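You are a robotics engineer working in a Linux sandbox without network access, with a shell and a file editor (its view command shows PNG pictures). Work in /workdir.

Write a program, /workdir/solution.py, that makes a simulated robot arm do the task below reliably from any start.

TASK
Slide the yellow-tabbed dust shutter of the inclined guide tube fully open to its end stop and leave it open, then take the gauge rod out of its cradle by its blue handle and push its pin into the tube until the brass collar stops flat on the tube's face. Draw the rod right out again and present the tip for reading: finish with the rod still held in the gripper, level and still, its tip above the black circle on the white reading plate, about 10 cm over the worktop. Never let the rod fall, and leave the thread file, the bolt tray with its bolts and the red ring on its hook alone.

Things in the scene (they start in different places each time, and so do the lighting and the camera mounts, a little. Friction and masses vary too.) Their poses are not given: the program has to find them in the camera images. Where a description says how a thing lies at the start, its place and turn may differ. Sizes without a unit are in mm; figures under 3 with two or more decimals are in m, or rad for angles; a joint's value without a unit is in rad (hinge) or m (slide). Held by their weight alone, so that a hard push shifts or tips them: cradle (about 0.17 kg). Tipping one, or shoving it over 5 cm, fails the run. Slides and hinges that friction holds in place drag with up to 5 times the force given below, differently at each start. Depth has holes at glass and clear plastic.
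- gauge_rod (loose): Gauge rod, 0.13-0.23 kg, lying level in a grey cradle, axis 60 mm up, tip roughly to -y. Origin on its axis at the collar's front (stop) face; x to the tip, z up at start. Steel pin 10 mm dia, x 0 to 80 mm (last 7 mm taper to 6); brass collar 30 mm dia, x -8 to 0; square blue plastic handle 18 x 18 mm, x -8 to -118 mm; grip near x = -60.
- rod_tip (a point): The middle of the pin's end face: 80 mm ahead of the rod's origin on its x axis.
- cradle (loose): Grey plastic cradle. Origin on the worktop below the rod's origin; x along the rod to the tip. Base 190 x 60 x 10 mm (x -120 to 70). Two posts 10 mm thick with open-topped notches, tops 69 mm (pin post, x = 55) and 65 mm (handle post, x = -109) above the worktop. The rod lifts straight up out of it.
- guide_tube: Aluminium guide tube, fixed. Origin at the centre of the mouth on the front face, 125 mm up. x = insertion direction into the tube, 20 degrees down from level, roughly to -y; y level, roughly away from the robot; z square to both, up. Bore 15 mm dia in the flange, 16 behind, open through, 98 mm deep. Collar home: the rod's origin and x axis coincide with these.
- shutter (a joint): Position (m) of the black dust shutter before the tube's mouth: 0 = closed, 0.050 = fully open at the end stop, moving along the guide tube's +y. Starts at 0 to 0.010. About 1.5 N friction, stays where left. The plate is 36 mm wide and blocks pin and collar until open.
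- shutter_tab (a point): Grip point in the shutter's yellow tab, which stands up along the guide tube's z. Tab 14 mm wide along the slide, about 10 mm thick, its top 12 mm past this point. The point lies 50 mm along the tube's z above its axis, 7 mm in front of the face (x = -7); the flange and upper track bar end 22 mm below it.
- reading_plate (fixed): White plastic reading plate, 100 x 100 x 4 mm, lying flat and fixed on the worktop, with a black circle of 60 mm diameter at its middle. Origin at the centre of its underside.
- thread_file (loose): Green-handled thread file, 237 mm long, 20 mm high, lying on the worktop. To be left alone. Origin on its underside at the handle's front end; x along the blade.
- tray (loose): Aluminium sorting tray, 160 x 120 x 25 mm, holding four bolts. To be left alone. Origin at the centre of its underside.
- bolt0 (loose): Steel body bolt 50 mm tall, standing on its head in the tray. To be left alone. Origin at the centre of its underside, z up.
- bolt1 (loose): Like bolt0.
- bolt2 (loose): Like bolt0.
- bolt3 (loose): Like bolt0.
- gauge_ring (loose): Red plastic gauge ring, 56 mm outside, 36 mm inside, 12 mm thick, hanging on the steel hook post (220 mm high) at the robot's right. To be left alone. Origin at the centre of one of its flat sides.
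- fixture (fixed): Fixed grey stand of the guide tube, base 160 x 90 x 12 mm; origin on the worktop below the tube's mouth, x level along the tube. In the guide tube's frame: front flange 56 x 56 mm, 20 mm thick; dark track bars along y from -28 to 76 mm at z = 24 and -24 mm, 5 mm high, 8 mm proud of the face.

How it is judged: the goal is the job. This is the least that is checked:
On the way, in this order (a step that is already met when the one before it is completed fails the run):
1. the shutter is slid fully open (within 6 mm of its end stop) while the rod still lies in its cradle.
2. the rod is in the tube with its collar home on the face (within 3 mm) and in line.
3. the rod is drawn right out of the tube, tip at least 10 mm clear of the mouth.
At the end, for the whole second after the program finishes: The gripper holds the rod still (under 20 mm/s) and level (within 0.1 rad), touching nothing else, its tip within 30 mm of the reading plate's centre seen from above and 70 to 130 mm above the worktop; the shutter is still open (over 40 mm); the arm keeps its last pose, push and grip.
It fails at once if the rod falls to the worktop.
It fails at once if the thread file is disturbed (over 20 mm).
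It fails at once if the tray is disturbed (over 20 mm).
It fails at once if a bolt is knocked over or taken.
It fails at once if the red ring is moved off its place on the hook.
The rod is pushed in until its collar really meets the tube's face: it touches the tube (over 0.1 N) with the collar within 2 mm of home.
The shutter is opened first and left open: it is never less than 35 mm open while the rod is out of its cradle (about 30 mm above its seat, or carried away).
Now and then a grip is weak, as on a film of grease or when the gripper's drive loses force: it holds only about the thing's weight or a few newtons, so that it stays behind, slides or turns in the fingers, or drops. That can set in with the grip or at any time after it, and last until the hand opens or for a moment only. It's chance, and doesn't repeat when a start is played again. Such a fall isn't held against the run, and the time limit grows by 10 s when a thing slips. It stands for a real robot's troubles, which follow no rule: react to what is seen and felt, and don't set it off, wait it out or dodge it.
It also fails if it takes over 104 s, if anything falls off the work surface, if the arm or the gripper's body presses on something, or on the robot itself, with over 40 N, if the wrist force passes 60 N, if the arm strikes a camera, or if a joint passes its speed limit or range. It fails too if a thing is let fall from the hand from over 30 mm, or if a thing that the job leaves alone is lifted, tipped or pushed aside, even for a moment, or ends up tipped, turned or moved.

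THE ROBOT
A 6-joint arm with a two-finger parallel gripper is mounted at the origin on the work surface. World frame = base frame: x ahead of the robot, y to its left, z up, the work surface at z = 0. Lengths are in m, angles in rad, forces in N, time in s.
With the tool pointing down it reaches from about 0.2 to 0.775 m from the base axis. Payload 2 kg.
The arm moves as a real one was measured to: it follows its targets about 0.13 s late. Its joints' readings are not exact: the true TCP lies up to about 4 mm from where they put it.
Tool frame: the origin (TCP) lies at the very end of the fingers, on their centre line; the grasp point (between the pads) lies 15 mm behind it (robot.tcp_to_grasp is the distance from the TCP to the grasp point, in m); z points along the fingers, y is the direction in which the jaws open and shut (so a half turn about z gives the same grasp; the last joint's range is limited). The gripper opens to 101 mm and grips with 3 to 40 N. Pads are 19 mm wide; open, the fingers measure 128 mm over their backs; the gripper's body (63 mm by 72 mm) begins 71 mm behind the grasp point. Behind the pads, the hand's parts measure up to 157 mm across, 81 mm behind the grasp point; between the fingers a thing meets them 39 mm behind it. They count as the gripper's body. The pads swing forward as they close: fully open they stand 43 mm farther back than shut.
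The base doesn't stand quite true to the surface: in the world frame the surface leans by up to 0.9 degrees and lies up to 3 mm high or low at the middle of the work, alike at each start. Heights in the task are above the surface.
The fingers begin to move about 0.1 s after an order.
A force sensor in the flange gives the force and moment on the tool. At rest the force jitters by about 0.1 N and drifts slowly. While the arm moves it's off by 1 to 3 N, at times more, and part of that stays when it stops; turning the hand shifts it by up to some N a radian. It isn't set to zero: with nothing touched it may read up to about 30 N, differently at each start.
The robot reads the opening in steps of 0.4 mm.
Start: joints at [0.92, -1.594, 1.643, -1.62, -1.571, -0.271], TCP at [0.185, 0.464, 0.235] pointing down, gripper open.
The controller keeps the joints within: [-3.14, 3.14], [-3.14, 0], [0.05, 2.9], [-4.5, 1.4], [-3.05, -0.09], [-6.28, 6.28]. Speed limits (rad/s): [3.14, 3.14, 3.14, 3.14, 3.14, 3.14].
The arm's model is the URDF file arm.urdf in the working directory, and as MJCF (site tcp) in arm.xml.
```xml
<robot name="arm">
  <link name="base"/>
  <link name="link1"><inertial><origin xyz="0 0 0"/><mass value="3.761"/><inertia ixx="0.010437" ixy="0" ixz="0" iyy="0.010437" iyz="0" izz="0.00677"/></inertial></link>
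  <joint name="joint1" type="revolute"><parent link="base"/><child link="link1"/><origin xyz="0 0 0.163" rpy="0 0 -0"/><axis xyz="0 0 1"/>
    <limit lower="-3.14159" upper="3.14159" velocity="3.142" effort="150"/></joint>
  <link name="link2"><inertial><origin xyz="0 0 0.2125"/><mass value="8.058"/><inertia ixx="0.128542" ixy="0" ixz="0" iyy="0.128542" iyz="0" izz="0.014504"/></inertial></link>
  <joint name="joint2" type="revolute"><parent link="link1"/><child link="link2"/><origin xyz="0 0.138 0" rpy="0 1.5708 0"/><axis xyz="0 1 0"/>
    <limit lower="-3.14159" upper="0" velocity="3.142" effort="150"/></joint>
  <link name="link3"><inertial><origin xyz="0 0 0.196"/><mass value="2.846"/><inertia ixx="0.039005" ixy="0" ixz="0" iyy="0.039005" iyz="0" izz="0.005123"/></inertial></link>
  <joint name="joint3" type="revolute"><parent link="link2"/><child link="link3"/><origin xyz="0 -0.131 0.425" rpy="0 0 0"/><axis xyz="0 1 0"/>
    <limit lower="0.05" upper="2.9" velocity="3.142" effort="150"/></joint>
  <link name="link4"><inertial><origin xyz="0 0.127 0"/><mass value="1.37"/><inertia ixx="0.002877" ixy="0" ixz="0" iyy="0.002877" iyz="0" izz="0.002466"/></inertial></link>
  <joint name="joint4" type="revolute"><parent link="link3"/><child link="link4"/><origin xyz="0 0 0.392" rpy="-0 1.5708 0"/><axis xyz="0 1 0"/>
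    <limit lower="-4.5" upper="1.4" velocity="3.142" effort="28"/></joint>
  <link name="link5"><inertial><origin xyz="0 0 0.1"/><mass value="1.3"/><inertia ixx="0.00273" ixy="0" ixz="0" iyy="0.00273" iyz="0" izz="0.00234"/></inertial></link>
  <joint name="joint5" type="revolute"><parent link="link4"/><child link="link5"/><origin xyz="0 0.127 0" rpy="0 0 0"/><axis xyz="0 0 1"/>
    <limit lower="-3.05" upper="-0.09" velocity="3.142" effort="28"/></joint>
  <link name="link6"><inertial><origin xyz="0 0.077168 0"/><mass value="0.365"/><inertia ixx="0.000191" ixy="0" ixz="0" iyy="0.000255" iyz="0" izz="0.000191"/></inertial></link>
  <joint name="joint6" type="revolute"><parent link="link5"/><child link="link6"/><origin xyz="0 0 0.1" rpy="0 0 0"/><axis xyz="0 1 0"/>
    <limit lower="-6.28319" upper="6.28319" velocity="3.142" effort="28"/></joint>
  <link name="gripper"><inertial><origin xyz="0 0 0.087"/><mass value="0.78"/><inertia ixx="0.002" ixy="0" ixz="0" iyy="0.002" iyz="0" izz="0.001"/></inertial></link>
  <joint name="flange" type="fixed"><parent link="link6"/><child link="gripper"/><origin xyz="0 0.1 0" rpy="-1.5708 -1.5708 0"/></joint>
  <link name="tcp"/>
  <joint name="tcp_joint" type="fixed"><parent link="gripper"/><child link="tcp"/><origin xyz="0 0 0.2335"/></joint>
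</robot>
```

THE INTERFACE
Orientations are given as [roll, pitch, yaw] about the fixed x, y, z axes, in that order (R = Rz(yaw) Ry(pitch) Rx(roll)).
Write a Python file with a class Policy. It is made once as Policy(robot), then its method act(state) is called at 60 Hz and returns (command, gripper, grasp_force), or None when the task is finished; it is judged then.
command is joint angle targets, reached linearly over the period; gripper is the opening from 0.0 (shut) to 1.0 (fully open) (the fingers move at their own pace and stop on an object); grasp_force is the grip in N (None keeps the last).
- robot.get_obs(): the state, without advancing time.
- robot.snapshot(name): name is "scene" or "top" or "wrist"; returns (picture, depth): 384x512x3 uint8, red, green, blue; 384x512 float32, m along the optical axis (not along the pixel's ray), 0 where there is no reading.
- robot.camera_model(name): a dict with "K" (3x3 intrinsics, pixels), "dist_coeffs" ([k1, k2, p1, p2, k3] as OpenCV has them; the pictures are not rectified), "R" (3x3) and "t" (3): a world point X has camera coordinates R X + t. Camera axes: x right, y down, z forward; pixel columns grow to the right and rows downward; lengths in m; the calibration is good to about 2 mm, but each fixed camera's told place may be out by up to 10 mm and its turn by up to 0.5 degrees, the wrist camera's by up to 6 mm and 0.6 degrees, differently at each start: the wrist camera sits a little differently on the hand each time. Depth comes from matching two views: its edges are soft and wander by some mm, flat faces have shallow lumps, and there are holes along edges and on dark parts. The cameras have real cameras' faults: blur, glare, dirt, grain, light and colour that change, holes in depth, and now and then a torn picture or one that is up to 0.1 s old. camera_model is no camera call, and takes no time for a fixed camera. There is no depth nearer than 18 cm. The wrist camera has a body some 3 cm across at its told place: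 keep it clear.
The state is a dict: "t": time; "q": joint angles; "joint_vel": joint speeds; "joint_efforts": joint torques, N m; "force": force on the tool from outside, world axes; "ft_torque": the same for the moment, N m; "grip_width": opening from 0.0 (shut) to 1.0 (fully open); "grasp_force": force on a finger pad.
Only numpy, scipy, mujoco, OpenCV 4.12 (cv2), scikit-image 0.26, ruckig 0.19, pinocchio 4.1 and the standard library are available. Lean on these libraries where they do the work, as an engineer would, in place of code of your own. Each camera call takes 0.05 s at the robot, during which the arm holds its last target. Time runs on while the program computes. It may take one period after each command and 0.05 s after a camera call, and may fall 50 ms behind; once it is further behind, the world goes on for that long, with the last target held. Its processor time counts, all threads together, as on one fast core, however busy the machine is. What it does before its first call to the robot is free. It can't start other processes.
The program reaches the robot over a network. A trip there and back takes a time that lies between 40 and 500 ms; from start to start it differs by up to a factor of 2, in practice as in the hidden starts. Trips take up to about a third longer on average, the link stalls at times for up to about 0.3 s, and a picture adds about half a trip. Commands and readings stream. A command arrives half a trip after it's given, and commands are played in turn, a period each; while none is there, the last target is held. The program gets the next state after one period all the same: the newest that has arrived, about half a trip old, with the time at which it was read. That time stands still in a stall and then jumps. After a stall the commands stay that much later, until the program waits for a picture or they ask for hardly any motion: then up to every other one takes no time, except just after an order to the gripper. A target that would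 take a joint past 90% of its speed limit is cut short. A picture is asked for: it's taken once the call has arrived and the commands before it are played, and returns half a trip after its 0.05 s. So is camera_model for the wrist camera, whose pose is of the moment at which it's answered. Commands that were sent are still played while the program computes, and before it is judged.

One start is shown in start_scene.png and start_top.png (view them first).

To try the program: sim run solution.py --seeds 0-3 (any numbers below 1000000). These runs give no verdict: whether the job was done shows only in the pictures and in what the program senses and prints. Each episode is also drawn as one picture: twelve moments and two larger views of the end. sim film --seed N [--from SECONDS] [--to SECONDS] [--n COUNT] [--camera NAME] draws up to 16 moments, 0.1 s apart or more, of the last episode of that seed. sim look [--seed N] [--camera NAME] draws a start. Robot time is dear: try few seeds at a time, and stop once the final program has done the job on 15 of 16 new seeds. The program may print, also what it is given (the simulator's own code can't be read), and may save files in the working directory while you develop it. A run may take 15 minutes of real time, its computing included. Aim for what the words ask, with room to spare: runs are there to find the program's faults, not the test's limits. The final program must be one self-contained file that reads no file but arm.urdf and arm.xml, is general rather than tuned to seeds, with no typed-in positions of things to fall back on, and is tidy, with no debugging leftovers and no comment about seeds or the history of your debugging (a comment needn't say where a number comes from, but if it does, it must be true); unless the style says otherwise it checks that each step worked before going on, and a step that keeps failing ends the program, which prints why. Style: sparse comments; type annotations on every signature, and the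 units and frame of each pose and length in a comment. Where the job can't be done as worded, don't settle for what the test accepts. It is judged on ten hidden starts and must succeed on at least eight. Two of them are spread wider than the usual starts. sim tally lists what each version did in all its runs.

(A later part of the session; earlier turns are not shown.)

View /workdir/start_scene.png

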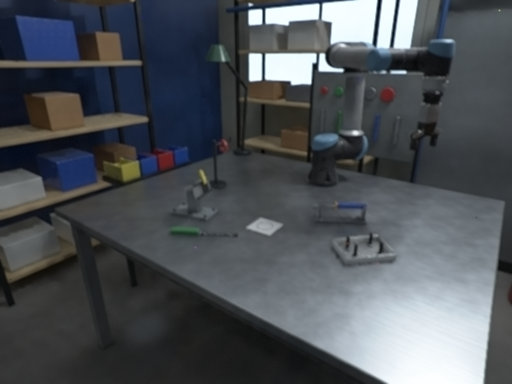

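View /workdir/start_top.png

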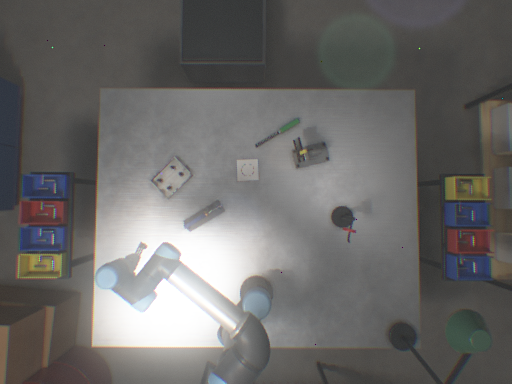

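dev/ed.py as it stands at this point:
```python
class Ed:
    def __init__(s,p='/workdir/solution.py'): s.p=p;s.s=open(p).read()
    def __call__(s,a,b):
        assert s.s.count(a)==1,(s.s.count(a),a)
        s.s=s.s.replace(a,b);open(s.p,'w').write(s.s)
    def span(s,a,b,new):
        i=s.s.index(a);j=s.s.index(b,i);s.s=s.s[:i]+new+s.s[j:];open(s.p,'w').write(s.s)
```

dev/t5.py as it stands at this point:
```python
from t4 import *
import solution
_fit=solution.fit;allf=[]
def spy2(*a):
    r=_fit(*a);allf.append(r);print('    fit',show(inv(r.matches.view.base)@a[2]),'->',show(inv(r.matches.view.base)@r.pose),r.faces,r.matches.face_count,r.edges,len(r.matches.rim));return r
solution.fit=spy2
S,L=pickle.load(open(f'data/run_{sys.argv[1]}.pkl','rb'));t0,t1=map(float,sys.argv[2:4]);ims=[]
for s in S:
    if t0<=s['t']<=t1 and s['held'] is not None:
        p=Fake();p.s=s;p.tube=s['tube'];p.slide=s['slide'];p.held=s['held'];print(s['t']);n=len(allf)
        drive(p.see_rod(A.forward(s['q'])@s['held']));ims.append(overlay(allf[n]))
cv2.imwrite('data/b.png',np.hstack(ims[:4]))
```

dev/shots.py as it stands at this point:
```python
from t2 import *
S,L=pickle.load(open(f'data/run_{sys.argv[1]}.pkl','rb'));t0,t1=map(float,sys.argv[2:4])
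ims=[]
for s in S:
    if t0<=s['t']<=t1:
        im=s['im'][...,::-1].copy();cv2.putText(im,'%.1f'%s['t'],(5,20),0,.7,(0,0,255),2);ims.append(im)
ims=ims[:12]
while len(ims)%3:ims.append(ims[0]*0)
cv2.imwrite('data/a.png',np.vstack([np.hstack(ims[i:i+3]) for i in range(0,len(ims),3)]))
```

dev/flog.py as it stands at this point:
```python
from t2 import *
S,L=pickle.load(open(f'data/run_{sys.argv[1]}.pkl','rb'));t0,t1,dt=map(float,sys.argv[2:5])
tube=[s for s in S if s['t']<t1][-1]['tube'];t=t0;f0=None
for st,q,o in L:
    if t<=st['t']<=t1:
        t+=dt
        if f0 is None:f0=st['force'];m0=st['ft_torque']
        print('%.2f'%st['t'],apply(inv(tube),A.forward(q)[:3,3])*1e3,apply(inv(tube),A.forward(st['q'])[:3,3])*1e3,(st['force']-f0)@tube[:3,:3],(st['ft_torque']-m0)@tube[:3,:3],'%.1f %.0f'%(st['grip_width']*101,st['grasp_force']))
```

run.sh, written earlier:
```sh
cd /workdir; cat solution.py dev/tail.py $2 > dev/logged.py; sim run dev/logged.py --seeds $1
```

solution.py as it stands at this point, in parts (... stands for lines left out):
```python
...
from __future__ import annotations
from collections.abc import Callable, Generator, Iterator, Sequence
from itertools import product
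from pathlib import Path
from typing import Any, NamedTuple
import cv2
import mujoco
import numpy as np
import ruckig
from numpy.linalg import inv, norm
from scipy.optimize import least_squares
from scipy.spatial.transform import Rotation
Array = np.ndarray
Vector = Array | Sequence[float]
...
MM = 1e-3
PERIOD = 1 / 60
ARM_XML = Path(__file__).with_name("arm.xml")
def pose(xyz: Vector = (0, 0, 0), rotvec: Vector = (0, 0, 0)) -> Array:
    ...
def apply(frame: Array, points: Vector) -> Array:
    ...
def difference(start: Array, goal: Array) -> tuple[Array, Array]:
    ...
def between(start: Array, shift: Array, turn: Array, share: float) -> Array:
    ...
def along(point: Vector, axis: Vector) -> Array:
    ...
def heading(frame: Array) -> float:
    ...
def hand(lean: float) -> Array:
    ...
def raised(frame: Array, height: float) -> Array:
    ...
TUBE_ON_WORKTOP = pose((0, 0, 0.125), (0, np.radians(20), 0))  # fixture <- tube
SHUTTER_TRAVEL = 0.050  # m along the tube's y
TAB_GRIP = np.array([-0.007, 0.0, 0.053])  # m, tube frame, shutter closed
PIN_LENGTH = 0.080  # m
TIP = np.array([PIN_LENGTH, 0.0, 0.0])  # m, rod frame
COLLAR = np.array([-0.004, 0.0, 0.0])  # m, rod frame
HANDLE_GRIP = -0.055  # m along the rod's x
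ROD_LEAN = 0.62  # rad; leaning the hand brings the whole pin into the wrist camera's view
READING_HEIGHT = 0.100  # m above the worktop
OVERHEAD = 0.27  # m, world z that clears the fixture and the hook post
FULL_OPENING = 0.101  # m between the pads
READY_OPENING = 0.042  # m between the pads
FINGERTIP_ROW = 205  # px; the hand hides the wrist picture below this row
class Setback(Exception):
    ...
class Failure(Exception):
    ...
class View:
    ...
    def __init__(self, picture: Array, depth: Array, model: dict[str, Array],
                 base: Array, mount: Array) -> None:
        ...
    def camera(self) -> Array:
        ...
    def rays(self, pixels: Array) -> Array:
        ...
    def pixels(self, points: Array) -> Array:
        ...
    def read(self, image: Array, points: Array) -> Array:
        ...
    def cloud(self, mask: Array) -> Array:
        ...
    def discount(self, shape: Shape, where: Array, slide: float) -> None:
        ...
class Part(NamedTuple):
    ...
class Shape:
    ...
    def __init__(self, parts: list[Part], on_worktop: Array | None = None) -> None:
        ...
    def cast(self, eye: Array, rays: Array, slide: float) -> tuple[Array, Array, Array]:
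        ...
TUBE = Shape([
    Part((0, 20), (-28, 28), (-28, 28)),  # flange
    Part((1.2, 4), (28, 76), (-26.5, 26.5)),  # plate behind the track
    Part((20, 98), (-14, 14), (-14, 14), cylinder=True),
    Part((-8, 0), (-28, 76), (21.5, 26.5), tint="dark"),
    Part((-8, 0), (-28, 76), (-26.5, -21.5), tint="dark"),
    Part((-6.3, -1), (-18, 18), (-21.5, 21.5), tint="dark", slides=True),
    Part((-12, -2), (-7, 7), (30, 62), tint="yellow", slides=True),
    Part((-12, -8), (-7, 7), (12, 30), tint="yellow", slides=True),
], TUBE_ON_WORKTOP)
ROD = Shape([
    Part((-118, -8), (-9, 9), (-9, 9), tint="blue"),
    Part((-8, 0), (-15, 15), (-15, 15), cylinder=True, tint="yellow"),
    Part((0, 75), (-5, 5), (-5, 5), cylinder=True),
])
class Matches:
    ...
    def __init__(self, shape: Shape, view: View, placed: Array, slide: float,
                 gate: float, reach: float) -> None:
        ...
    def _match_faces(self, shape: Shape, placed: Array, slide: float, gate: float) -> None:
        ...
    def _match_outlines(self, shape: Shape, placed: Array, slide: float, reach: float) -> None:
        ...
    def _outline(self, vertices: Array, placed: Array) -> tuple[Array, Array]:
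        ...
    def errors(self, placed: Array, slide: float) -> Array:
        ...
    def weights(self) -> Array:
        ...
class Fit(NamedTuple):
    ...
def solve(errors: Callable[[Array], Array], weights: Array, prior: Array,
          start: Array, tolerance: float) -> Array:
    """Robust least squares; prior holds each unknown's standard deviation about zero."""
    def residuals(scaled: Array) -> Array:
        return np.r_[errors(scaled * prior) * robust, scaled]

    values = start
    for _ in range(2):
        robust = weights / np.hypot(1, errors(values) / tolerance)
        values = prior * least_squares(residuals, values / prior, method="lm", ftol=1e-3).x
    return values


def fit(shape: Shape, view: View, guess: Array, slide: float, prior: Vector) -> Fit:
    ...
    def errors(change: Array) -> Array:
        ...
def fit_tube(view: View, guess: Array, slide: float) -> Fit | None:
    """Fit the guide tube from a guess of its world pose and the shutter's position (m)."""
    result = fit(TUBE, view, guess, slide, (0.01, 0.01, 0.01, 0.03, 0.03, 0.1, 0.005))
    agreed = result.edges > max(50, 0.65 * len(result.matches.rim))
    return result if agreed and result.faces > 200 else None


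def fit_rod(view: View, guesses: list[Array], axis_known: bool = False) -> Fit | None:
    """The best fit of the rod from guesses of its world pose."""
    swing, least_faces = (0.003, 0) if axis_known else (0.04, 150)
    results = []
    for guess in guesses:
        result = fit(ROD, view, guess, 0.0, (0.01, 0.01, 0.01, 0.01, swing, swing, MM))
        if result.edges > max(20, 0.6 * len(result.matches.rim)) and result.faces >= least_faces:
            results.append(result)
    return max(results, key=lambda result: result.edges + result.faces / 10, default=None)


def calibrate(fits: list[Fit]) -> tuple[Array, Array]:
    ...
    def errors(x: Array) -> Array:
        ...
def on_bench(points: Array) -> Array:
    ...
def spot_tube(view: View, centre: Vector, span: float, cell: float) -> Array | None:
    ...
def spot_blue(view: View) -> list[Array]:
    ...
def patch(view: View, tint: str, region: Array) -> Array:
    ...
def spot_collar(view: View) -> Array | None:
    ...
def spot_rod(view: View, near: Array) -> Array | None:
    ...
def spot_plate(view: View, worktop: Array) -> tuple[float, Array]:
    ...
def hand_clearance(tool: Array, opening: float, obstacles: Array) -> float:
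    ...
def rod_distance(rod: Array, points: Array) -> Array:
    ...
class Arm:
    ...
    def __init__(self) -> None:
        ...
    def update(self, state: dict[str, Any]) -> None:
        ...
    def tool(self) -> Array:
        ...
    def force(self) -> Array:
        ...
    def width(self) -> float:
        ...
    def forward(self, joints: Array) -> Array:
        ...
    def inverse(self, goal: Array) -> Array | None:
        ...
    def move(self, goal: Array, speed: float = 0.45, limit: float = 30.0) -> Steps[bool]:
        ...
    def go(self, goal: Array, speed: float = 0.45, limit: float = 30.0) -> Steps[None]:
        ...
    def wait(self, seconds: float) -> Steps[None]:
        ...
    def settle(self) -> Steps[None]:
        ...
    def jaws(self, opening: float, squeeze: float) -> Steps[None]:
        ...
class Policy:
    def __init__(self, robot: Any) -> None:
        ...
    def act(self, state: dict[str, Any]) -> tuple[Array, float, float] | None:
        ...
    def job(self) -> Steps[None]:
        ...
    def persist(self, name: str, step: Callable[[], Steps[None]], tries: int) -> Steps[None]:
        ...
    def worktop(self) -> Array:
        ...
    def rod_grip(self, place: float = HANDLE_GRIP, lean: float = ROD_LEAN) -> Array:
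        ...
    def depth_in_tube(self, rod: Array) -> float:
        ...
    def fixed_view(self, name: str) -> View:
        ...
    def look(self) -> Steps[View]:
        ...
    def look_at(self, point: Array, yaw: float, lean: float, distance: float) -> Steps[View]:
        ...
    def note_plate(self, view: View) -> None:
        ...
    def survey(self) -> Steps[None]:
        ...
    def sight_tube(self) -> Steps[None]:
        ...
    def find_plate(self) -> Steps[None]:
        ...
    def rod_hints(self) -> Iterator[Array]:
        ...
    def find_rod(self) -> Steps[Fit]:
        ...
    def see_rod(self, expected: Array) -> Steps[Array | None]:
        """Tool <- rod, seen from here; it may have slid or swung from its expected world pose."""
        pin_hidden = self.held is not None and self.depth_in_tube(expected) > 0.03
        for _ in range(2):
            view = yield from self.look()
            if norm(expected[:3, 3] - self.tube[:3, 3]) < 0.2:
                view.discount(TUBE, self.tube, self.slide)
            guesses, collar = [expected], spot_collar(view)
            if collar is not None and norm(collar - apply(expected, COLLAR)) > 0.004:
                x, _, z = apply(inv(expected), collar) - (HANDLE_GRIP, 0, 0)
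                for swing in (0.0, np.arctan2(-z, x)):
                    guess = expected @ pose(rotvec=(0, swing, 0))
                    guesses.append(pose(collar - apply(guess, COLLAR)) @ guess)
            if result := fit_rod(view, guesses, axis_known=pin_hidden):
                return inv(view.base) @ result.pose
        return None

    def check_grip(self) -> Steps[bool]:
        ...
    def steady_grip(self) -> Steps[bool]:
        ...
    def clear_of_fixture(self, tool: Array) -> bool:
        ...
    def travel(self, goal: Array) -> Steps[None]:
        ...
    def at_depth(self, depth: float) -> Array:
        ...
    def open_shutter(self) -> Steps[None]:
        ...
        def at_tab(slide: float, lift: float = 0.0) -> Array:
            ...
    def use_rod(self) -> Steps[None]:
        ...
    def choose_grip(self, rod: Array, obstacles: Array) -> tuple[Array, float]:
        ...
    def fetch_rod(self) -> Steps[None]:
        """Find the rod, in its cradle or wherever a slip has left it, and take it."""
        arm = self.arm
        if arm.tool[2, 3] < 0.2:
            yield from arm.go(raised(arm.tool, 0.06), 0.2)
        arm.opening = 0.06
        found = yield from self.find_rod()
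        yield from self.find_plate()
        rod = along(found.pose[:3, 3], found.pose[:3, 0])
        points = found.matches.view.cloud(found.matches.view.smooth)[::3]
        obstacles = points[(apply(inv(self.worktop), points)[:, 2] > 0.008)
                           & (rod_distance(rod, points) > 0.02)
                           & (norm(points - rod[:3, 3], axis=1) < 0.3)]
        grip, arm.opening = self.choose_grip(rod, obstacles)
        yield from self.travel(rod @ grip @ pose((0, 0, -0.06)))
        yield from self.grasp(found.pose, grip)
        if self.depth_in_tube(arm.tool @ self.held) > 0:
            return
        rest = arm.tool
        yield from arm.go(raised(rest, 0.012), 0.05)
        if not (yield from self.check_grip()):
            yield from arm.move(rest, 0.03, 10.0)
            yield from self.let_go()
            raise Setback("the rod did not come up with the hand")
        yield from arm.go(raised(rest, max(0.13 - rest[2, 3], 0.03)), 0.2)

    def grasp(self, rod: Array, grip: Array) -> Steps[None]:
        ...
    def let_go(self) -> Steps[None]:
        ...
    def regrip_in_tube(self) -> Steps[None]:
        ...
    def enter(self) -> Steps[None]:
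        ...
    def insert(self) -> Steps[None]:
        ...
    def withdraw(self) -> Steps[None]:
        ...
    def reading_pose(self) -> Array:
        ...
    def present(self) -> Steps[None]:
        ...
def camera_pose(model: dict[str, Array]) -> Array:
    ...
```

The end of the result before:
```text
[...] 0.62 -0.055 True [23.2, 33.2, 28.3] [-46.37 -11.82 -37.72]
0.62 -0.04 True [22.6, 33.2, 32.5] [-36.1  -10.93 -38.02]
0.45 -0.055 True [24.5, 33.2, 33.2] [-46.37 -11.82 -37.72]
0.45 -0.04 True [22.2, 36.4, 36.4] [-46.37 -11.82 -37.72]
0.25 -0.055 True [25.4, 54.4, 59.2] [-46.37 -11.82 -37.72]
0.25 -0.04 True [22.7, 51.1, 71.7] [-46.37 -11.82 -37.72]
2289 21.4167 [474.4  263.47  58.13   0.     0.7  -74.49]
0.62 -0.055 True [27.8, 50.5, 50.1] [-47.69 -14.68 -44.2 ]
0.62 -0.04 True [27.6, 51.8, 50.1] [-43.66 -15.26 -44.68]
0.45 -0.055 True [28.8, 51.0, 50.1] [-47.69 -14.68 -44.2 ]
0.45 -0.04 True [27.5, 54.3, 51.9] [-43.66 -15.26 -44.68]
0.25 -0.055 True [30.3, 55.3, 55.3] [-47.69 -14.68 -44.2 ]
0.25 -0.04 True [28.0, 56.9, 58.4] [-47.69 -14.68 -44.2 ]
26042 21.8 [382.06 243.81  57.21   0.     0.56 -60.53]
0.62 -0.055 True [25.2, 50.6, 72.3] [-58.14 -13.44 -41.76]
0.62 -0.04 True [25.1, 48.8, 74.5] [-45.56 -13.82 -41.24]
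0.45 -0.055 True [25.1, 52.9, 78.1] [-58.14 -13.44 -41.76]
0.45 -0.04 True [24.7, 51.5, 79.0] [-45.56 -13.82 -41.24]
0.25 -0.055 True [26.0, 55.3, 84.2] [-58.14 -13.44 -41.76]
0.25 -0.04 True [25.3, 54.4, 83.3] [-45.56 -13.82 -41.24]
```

```bash
cd /workdir/dev; python - <<'E'
from ed import Ed
rep=Ed()
rep('''        points = found.matches.view.cloud(found.matches.view.smooth)[::3]
''','''        view = found.matches.view
        points = view.cloud(view.valid & (view.points[..., 2] > 0.23))[::3]  # beyond the fingers
''')
rep('''    swing, least_faces = (0.003, 0) if axis_known else (0.04, 150)
    results = []
    for guess in guesses:
        result = fit(ROD, view, guess, 0.0, (0.01, 0.01, 0.01, 0.01, swing, swing, MM))
        if result.edges > max(20, 0.6 * len(result.matches.rim)) and result.faces >= least_faces:
            results.append(result)
    return max(results, key=lambda result: result.edges + result.faces / 10, default=None)
''','''    def outlined(result: Fit) -> bool:
        return result.edges > max(20, 0.6 * len(result.matches.rim))

    swing = 0.003 if axis_known else 0.04
    results = [fit(ROD, view, guess, 0.0, (0.01, 0.01, 0.01, 0.01, swing, swing, MM))
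               for guess in guesses]
    sound = [result for result in results if outlined(result) and result.faces > 100]
    if sound:
        return max(sound, key=lambda result: result.edges + result.faces / 10)
    if not trust_first:
        return None
    # With little depth, the outline alone can confirm the first guess or show a slide.
    result = fit(ROD, view, guesses[0], 0.0, (0.005, MM, 0.2 * MM, 0.003, 0.003, 0.003, MM))
    return result if outlined(result) else None
''')
rep("def fit_rod(view: View, guesses: list[Array], axis_known: bool = False) -> Fit | None:","def fit_rod(view: View, guesses: list[Array], axis_known: bool = False,\n            trust_first: bool = False) -> Fit | None:")
rep("fit_rod(view, guesses, axis_known=pin_hidden)","fit_rod(view, guesses, pin_hidden, trust_first=last_try)")
rep('''        for _ in range(2):
            view = yield from self.look()
            if norm(expected''','''        for last_try in (False, True):
            view = yield from self.look()
            if norm(expected''')
E
cd ..; python dev/t5.py 67422 20 31
cat > dev/inj.py <<'E'
_P=Policy
class Policy(_P):
    weak=None;done=False
    def act(s,st):
        o=super().act(st)
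        if o is None:return o
        if not hasattr(s,'mode'): s.mode=MODES.get(s.tag,'carry');print('mode',s.mode)
        if s.held is not None and not s.done and s.arm.loaded:
            d=s.depth_in_tube(s.arm.tool@s.held);z=s.arm.tool[2,3]
            go={'carry':z>.135 and not s.gauged,'out':s.gauged and 0<d<.07,'late':s.gauged and d<0 and z<.135,'in':.02<d and not s.gauged,'out2':s.gauged and 0<d<.03}[s.mode]
            if go: s.done=True;s.weak=True;s.P('INJECT')
        if s.weak and s.arm.opening>.01:s.weak=False
        if s.weak and int(st['t']*60)%30==0: s.save()
        return (o[0],o[1],3.0) if s.weak else o
MODES={'6572':'carry','2289':'out','26042':'late'}
E
bash dev/run.sh 1-3 dev/inj.py
```

```text
25.5667
    fit [ 38.76   0.    -5.1  180.   -14.32  -0.  ] -> [  35.96   -1.11    5.71 -179.73  -12.8    -0.41] 0 0 68 68
    fit [ 38.76   0.    -5.1  180.   -14.32  -0.  ] -> [  35.96   -1.11    5.71 -179.73  -12.8    -0.41] 0 0 68 68
    fit [ 38.76   0.    -5.1  180.   -14.32  -0.  ] -> [  39.12    0.37   -4.97 -179.98  -14.3    -0.02] 0 0 73 76
26.025
    fit [ 38.76  -0.    -5.1  180.   -14.32  -0.  ] -> [  36.07   -1.02    5.39 -179.73  -12.87   -0.35] 0 0 68 68
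    fit [ 38.76  -0.    -5.1  180.   -14.32  -0.  ] -> [  36.07   -1.02    5.39 -179.73  -12.87   -0.35] 0 0 68 68
    fit [ 38.76  -0.    -5.1  180.   -14.32  -0.  ] -> [  39.12    0.39   -4.97 -179.98  -14.3    -0.02] 0 0 71 76
30.475
    fit [ 38.76  -0.    -5.1  180.   -14.32  -0.  ] -> [  36.15   -0.88    5.15 -179.84  -13.25   -0.11] 0 0 69 69
    fit [ 38.76  -0.    -5.1  180.   -14.32  -0.  ] -> [  36.15   -0.88    5.15 -179.84  -13.25   -0.11] 0 0 69 69
    fit [ 38.76  -0.    -5.1  180.   -14.32  -0.  ] -> [  39.13    0.37   -4.96 -179.98  -14.33   -0.01] 0 0 69 75
30.9167
    fit [ 38.76  -0.    -5.1  180.   -14.32  -0.  ] -> [  36.14   -0.9     5.19 -179.84  -13.23   -0.09] 0 0 71 71
    fit [ 38.76  -0.    -5.1  180.   -14.32  -0.  ] -> [  36.14   -0.9     5.19 -179.84  -13.23   -0.09] 0 0 71 71
    fit [ 38.76  -0.    -5.1  180.   -14.32  -0.  ] -> [  39.13    0.33   -4.96 -179.98  -14.33   -0.01] 0 0 68 75
seed 1: ran (60.92 s, 2.66 s of it while the program computed)
  peaks (forces smoothed over 0.04 s; joint_speed as a share of its limit): {'wrist_N': 21.99, 'joint_speed': 0.73}
  printed:
    tag 6572
    mode carry
    8.4 tube [455.22 -47.88 121.72   0.78  20.54 -76.31] 3.2 mount [  88.16   28.21 -170.  ] plate 0.78
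    18.6 sight [ 0.5   0.39 -0.43 -0.04 -0.2   0.32] slide 49.6
    26.2 grip True [ 45.16   0.2   18.36 179.91 -34.79   0.16] w 16.9 N 35 F [-2.71 -7.29 -2.48] depth -1000.0
    27.7 grip True [  45.05    0.41   18.47 -179.85  -34.68   -0.27] w 16.9 N 35 F [-0.49 -7.45 -6.85] depth -1000.0
    29.4 INJECT
    30.9 grip False [  -4.18    0.36   42.27 -179.16  -85.21   -0.85] w 18.0 N 3 F [-1.66 -6.48 -5.45] depth -1000.0
    30.9 s: the rod has shifted in the fingers
    31.4 grip True [  -3.88    0.21   42.25 -177.29  -84.33   -2.72] w 18.0 N 3 F [-1.53 -6.43 -5.47] depth -1000.0
    35.5 sight [ 1.25 -4.62  0.35 -0.48  0.13 -0.44] slide 51.1
    38.7 grip True [  -3.96    0.36   42.45 -169.88  -84.3   -10.17] w 18.0 N 3 F [-1.41 -6.41 -8.44] depth -34.8
    47.1 grip True [  -3.75    0.52   41.95 -170.15  -84.28   -9.9 ] w 18.0 N 4 F [-10.15  -8.56  -7.39] depth 80.2
    52.9 grip True [ 43.34  -0.95  18.41 179.99 -35.51   0.01] w 17.2 N 35 F [-5.3  -4.98 -1.85] depth 78.2
    54.7 grip True [ 43.36  -1.6   17.89 179.95 -35.39   0.08] w 16.9 N 35 F [ 0.82 -1.34 -8.02] depth 44.6
    56.8 grip True [  43.38   -0.29   17.3  -179.21  -34.86   -1.38] w 16.9 N 35 F [-0.72 -6.79 -5.3 ] depth -35.2
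    58.9 grip True [  43.36   -0.27   17.53 -179.2   -34.71   -1.41] w 16.9 N 35 F [-1.   -6.41 -7.08] depth -1000.0
    Done: the tube is gauged and the tip is presented.
    58.9 end tip-plate [  0.05  -0.11 100.01] pitch 0.003 plate [ 0.52  0.07 -0.  ] 0.78
seed 2: ran (47.59 s, 2.01 s of it while the program computed)
  peaks (forces smoothed over 0.04 s; joint_speed as a share of its limit): {'wrist_N': 19.96, 'joint_speed': 0.73}
  printed:
    tag 2289
    mode out
    8.1 tube [ 473.03 -203.9   120.04    0.76   20.87 -101.33] 5.9 mount [  90.99   23.78 -173.58] plate 0.81
    18.2 sight [ 0.37  0.62  0.04 -0.04 -0.18  0.16] slide 50.1
    25.9 grip True [  45.26    0.11   17.26 -179.94  -35.06   -0.11] w 16.9 N 35 F [ 3.42 -4.11 -4.78] depth -1000.0
    27.2 grip True [ 45.11   0.12  17.32 179.98 -35.19   0.04] w 16.9 N 35 F [ 5.5  -3.43 -9.08] depth -1000.0
    30.4 grip True [ 45.15  -0.05  17.34 179.95 -35.19   0.08] w 16.9 N 35 F [ 4.11 -3.62 -8.59] depth -35.0
    38.4 grip True [ 45.17  -0.22  16.77 179.92 -35.08   0.15] w 16.9 N 36 F [-2.46 -4.33 -5.08] depth 79.4
    39.3 INJECT
    40.3 grip True [ 44.1   -0.15  18.65 179.93 -35.07   0.12] w 18.0 N 3 F [ 5.36 -3.15 -7.47] depth 45.4
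    42.2 grip False [   1.4    -0.63   43.3  -177.07  -81.97   -2.96] w 18.0 N 3 F [ 4.86 -3.49 -8.37] depth -1000.0
    42.2 s: the rod has shifted in the fingers
    42.7 grip True [   1.39   -0.63   43.26 -174.74  -81.92   -5.31] w 18.0 N 3 F [ 4.95 -3.49 -7.97] depth -1000.0
    45.6 grip True [   1.36   -0.5    43.27 -174.5   -81.84   -5.56] w 18.0 N 4 F [ 4.96 -3.22 -9.27] depth -1000.0
    Done: the tube is gauged and the tip is presented.
    45.6 end tip-plate [ -0.07   0.01 100.06] pitch 0.001 plate [ 0.52  0.09 -0.  ] 0.81
seed 3: ran (52.36 s, 2.42 s of it while the program computed)
  peaks (forces smoothed over 0.04 s; joint_speed as a share of its limit): {'wrist_N': 21.61, 'joint_speed': 0.68}
  printed:
    tag 26042
    mode late
    8.4 tube [ 571.34 -202.27  121.52    0.83   20.75  -87.03] 0.9 mount [  86.14   23.76 -171.07] plate 0.83
    18.7 sight [ 0.42  0.4   0.2   0.01 -0.18  0.5 ] slide 50.0
    26.3 grip True [ 45.33  -0.05  17.62 179.54 -34.91   0.81] w 16.9 N 35 F [0.32 1.04 4.29] depth -1000.0
    27.7 grip True [ 45.24  -0.11  17.84 179.64 -34.82   0.64] w 16.9 N 35 F [ 3.5   1.63 -0.66] depth -1000.0
    31.2 grip True [ 44.93  -0.    17.79 179.66 -34.63   0.6 ] w 16.9 N 35 F [ 2.63  1.12 -0.84] depth -35.3
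    39.6 grip True [ 44.15   0.39  19.19 179.64 -34.5    0.63] w 16.9 N 36 F [-11.59  -0.45   4.35] depth 80.2
    41.5 grip True [ 44.94   0.01  17.64 179.66 -34.45   0.59] w 16.9 N 35 F [ 3.18  0.71 -0.88] depth 44.9
    43.6 grip True [ 44.87   0.3   17.64 179.85 -34.82   0.27] w 16.9 N 35 F [ 3.06  1.07 -0.38] depth -35.0
    44.8 INJECT
    46.1 grip False [   4.65   -0.05   43.73 -175.48  -73.66   -4.71] w 18.0 N 3 F [3.   0.69 0.47] depth -1000.0
    48.4 grip False [ -10.57    0.01   45.76 -174.33  -88.01   -5.67] w 18.0 N 3 F [ 1.39  1.26 -0.4 ] depth -1000.0
    50.4 grip True [ -10.36    0.11   45.71 -160.92  -87.82  -19.09] w 18.0 N 3 F [ 1.49  0.87 -0.17] depth -1000.0
    Done: the tube is gauged and the tip is presented.
    50.4 end tip-plate [  0.62   0.08 100.32] pitch 0.001 plate [0.54 0.12 0.  ] 0.83
seed 1 drawn, picture: /workdir/pics/film_17_1.png
seed 2 drawn, picture: /workdir/pics/film_17_2.png
seed 3 drawn, picture: /workdir/pics/film_17_3.png
3 run
```

View /workdir/pics/film_17_2.png

```bash
cd /workdir; python dev/shots.py 6572 30 60; python dev/flog.py 2289 40.5 46 .15; sim film --seed 2 --from 40.5 --to 46 --n 12 --camera scene
```

View /workdir/data/a.png

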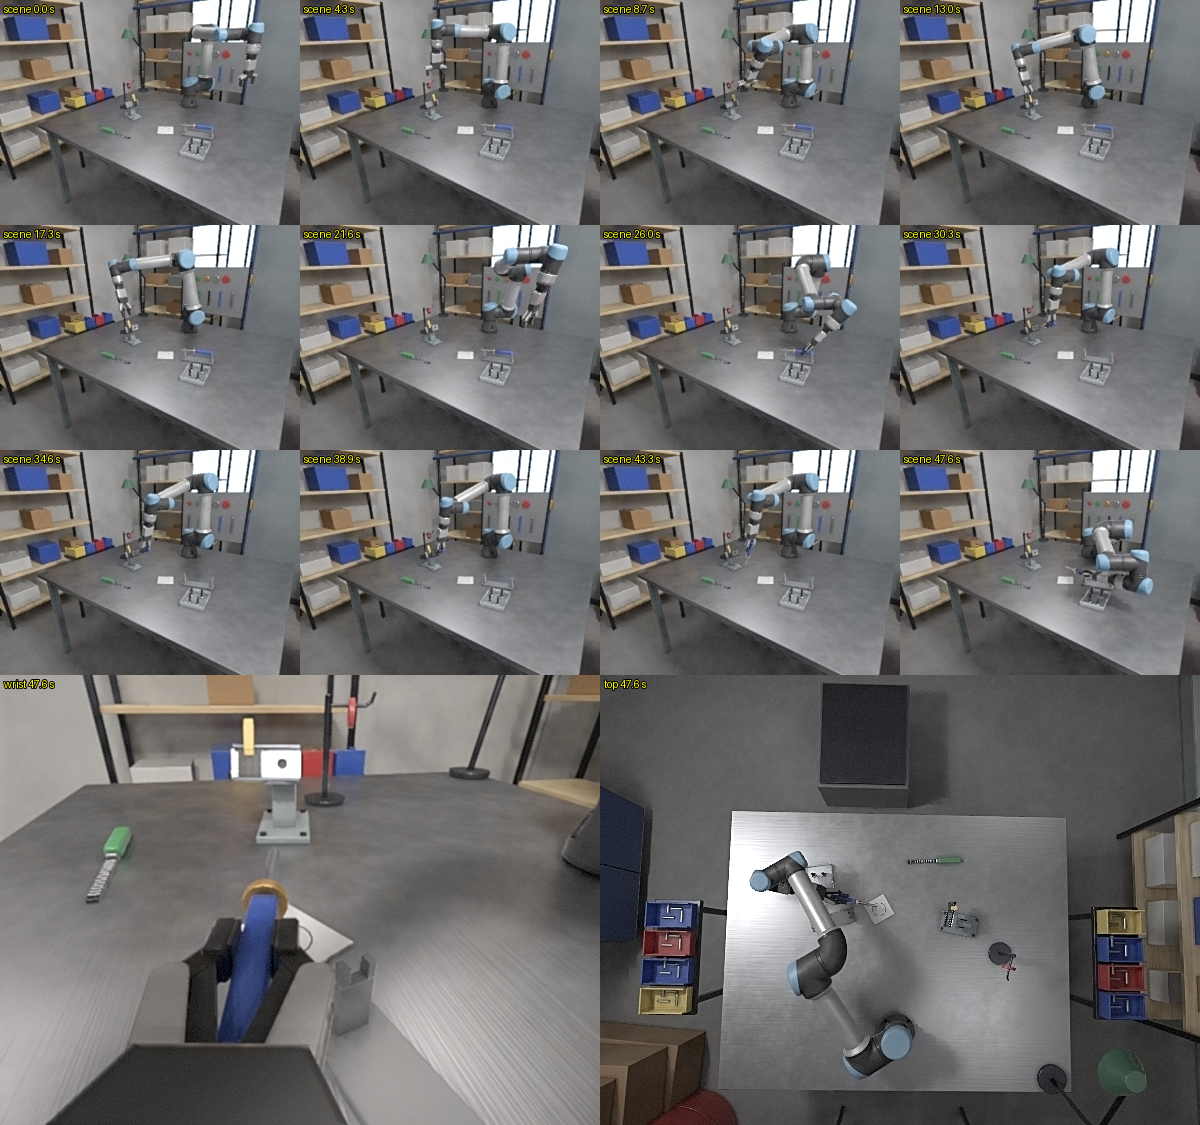

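```text
40.70 [-81.63  -0.32 -12.24] [-81.54  -0.39 -12.32] [0. 0. 0.] [0. 0. 0.] 18.0 3
40.71 [-81.7   -0.32 -12.24] [-81.56  -0.39 -12.33] [-0.01  0.26 -0.08] [ 0.  0. -0.] 18.0 3
40.80 [-83.5   -0.32 -12.19] [-81.55  -0.37 -12.32] [-0.11  0.18 -0.31] [-0.    0.01  0.  ] 18.0 3
40.95 [-93.84  -0.31 -11.91] [-81.57  -0.39 -12.32] [ 0.07  0.06 -0.14] [ 0.   -0.01 -0.01] 18.0 3
41.10 [-108.83   -0.29  -11.5 ] [-82.49  -0.41 -12.31] [ 0.88 -0.64 -0.19] [-0.02 -0.05 -0.01] 18.0 3
41.25 [-125.49   -0.27  -11.06] [-90.73  -0.44 -12.15] [ 0.33 -0.14 -0.01] [-0.01  0.1  -0.02] 18.0 3
41.41 [-142.15   -0.25  -10.61] [-105.58   -0.39  -11.79] [-0.11 -1.69 -0.41] [-0.01  0.21 -0.02] 18.0 3
41.55 [-153.6    -0.24  -10.3 ] [-119.67   -0.35  -11.42] [1.31 0.92 0.31] [-0.01  0.21 -0.02] 18.0 3
41.71 [-161.66   -0.23  -10.08] [-135.5    -0.3   -10.94] [-0.85 -0.47 -0.78] [-0.01  0.2  -0.02] 18.0 3
41.86 [-161.81   -0.23  -10.07] [-150.2    -0.28  -10.54] [-0.18 -1.14 -1.68] [-0.01  0.26 -0.03] 18.0 3
42.02 [-161.81   -0.23  -10.07] [-159.89   -0.24  -10.29] [-1.07 -0.73 -0.53] [-0.02  0.26 -0.02] 18.0 3
42.15 [-161.81   -0.23  -10.07] [-161.58   -0.32  -10.27] [-0.28 -0.24 -0.98] [-0.02  0.22 -0.03] 18.0 3
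42.66 [-161.81   -0.23  -10.07] [-161.79   -0.31  -10.25] [-0.3  -0.33 -0.43] [-0.03  0.21 -0.02] 18.0 3
42.67 [-161.81   -0.23  -10.07] [-161.79   -0.34  -10.25] [-0.28 -0.28 -0.33] [-0.02  0.21 -0.02] 18.0 3
42.69 [-161.81   -0.23  -10.07] [-161.79   -0.34  -10.25] [-0.16 -0.21 -0.53] [-0.02  0.21 -0.02] 18.0 3
43.19 [-161.83   -0.23  -10.09] [-161.8    -0.36  -10.27] [-0.23 -0.05 -0.41] [-0.02  0.21 -0.03] 18.0 3
43.21 [-161.88   -0.24  -10.12] [-161.79   -0.34  -10.25] [-0.53 -0.28 -0.43] [-0.02  0.21 -0.02] 18.0 3
43.23 [-161.98   -0.24  -10.19] [-161.8    -0.35  -10.23] [-0.3  -0.1  -0.42] [-0.02  0.21 -0.02] 18.0 3
43.25 [-162.15   -0.25  -10.3 ] [-161.76   -0.35  -10.23] [-0.16 -0.64 -0.27] [-0.02  0.21 -0.02] 18.0 3
43.35 [-165.38   -0.39  -12.48] [-161.79   -0.35  -10.25] [-0.06 -0.15 -0.28] [-0.02  0.21 -0.03] 18.0 3
43.50 [-179.78   -1.01  -22.19] [-161.82   -0.34  -10.28] [-0.15 -0.28 -0.36] [-0.02  0.18 -0.02] 18.0 3
43.65 [-195.83   -1.71  -33.01] [-163.95   -0.42  -11.71] [ 0.3  -0.21 -0.55] [-0.02  0.06 -0.03] 18.0 3
43.80 [-228.31   -3.13  -54.9 ] [-173.53   -0.9   -18.27] [-1.42  0.4  -1.36] [-0.03  0.31 -0.03] 18.0 3
44.00 [-264.59   -4.7   -79.36] [-196.7    -2.05  -34.15] [-1.23  0.25 -1.74] [-0.02  1.09 -0.03] 18.0 3
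44.12 [-271.18   -4.99  -83.8 ] [-204.01   -2.34  -39.14] [-0.49  0.01 -1.02] [-0.03  0.83 -0.03] 18.0 3
44.25 [-300.86   -6.28 -103.81] [-215.63   -2.71  -46.35] [ 0.23 -0.41  0.02] [-0.01  0.52 -0.01] 18.0 3
44.42 [-333.84   -7.72 -126.04] [-247.67   -4.33  -68.38] [-2.69 -1.21 -0.08] [-0.01  1.1  -0.02] 18.0 3
44.56 [-359.44   -8.83 -143.3 ] [-274.01   -5.4   -86.03] [ 0.29 -1.55 -1.46] [-0.    1.33 -0.02] 18.0 4
44.70 [-380.44   -9.74 -157.45] [-302.23   -6.41 -104.9 ] [-1.31 -0.28 -2.58] [-0.    1.53 -0.02] 18.0 4
44.85 [-389.24  -10.13 -163.39] [-332.23   -7.39 -124.92] [-1.14 -1.21 -1.2 ] [-0.01  1.72 -0.02] 18.0 4
45.01 [-390.65  -10.19 -164.34] [-361.88   -8.34 -145.14] [ 0.78 -0.35 -3.73] [-0.01  1.94 -0.03] 18.0 4
45.16 [-390.65  -10.19 -164.34] [-380.98   -9.28 -158.62] [-2.03 -0.3  -2.19] [-0.01  2.   -0.03] 18.0 4
45.32 [-390.65  -10.19 -164.34] [-389.05  -10.08 -164.4 ] [-1.27 -0.75 -2.56] [-0.02  1.97 -0.03] 18.0 4
45.46 [-390.65  -10.19 -164.34] [-390.37  -10.2  -164.72] [-1.09 -0.2  -1.84] [-0.01  1.9  -0.03] 18.0 4
45.60 [-390.65  -10.19 -164.34] [-390.57  -10.21 -164.56] [-0.16 -0.02 -1.89] [-0.01  1.89 -0.02] 18.0 4
picture: /workdir/pics/part_0_2.png
```

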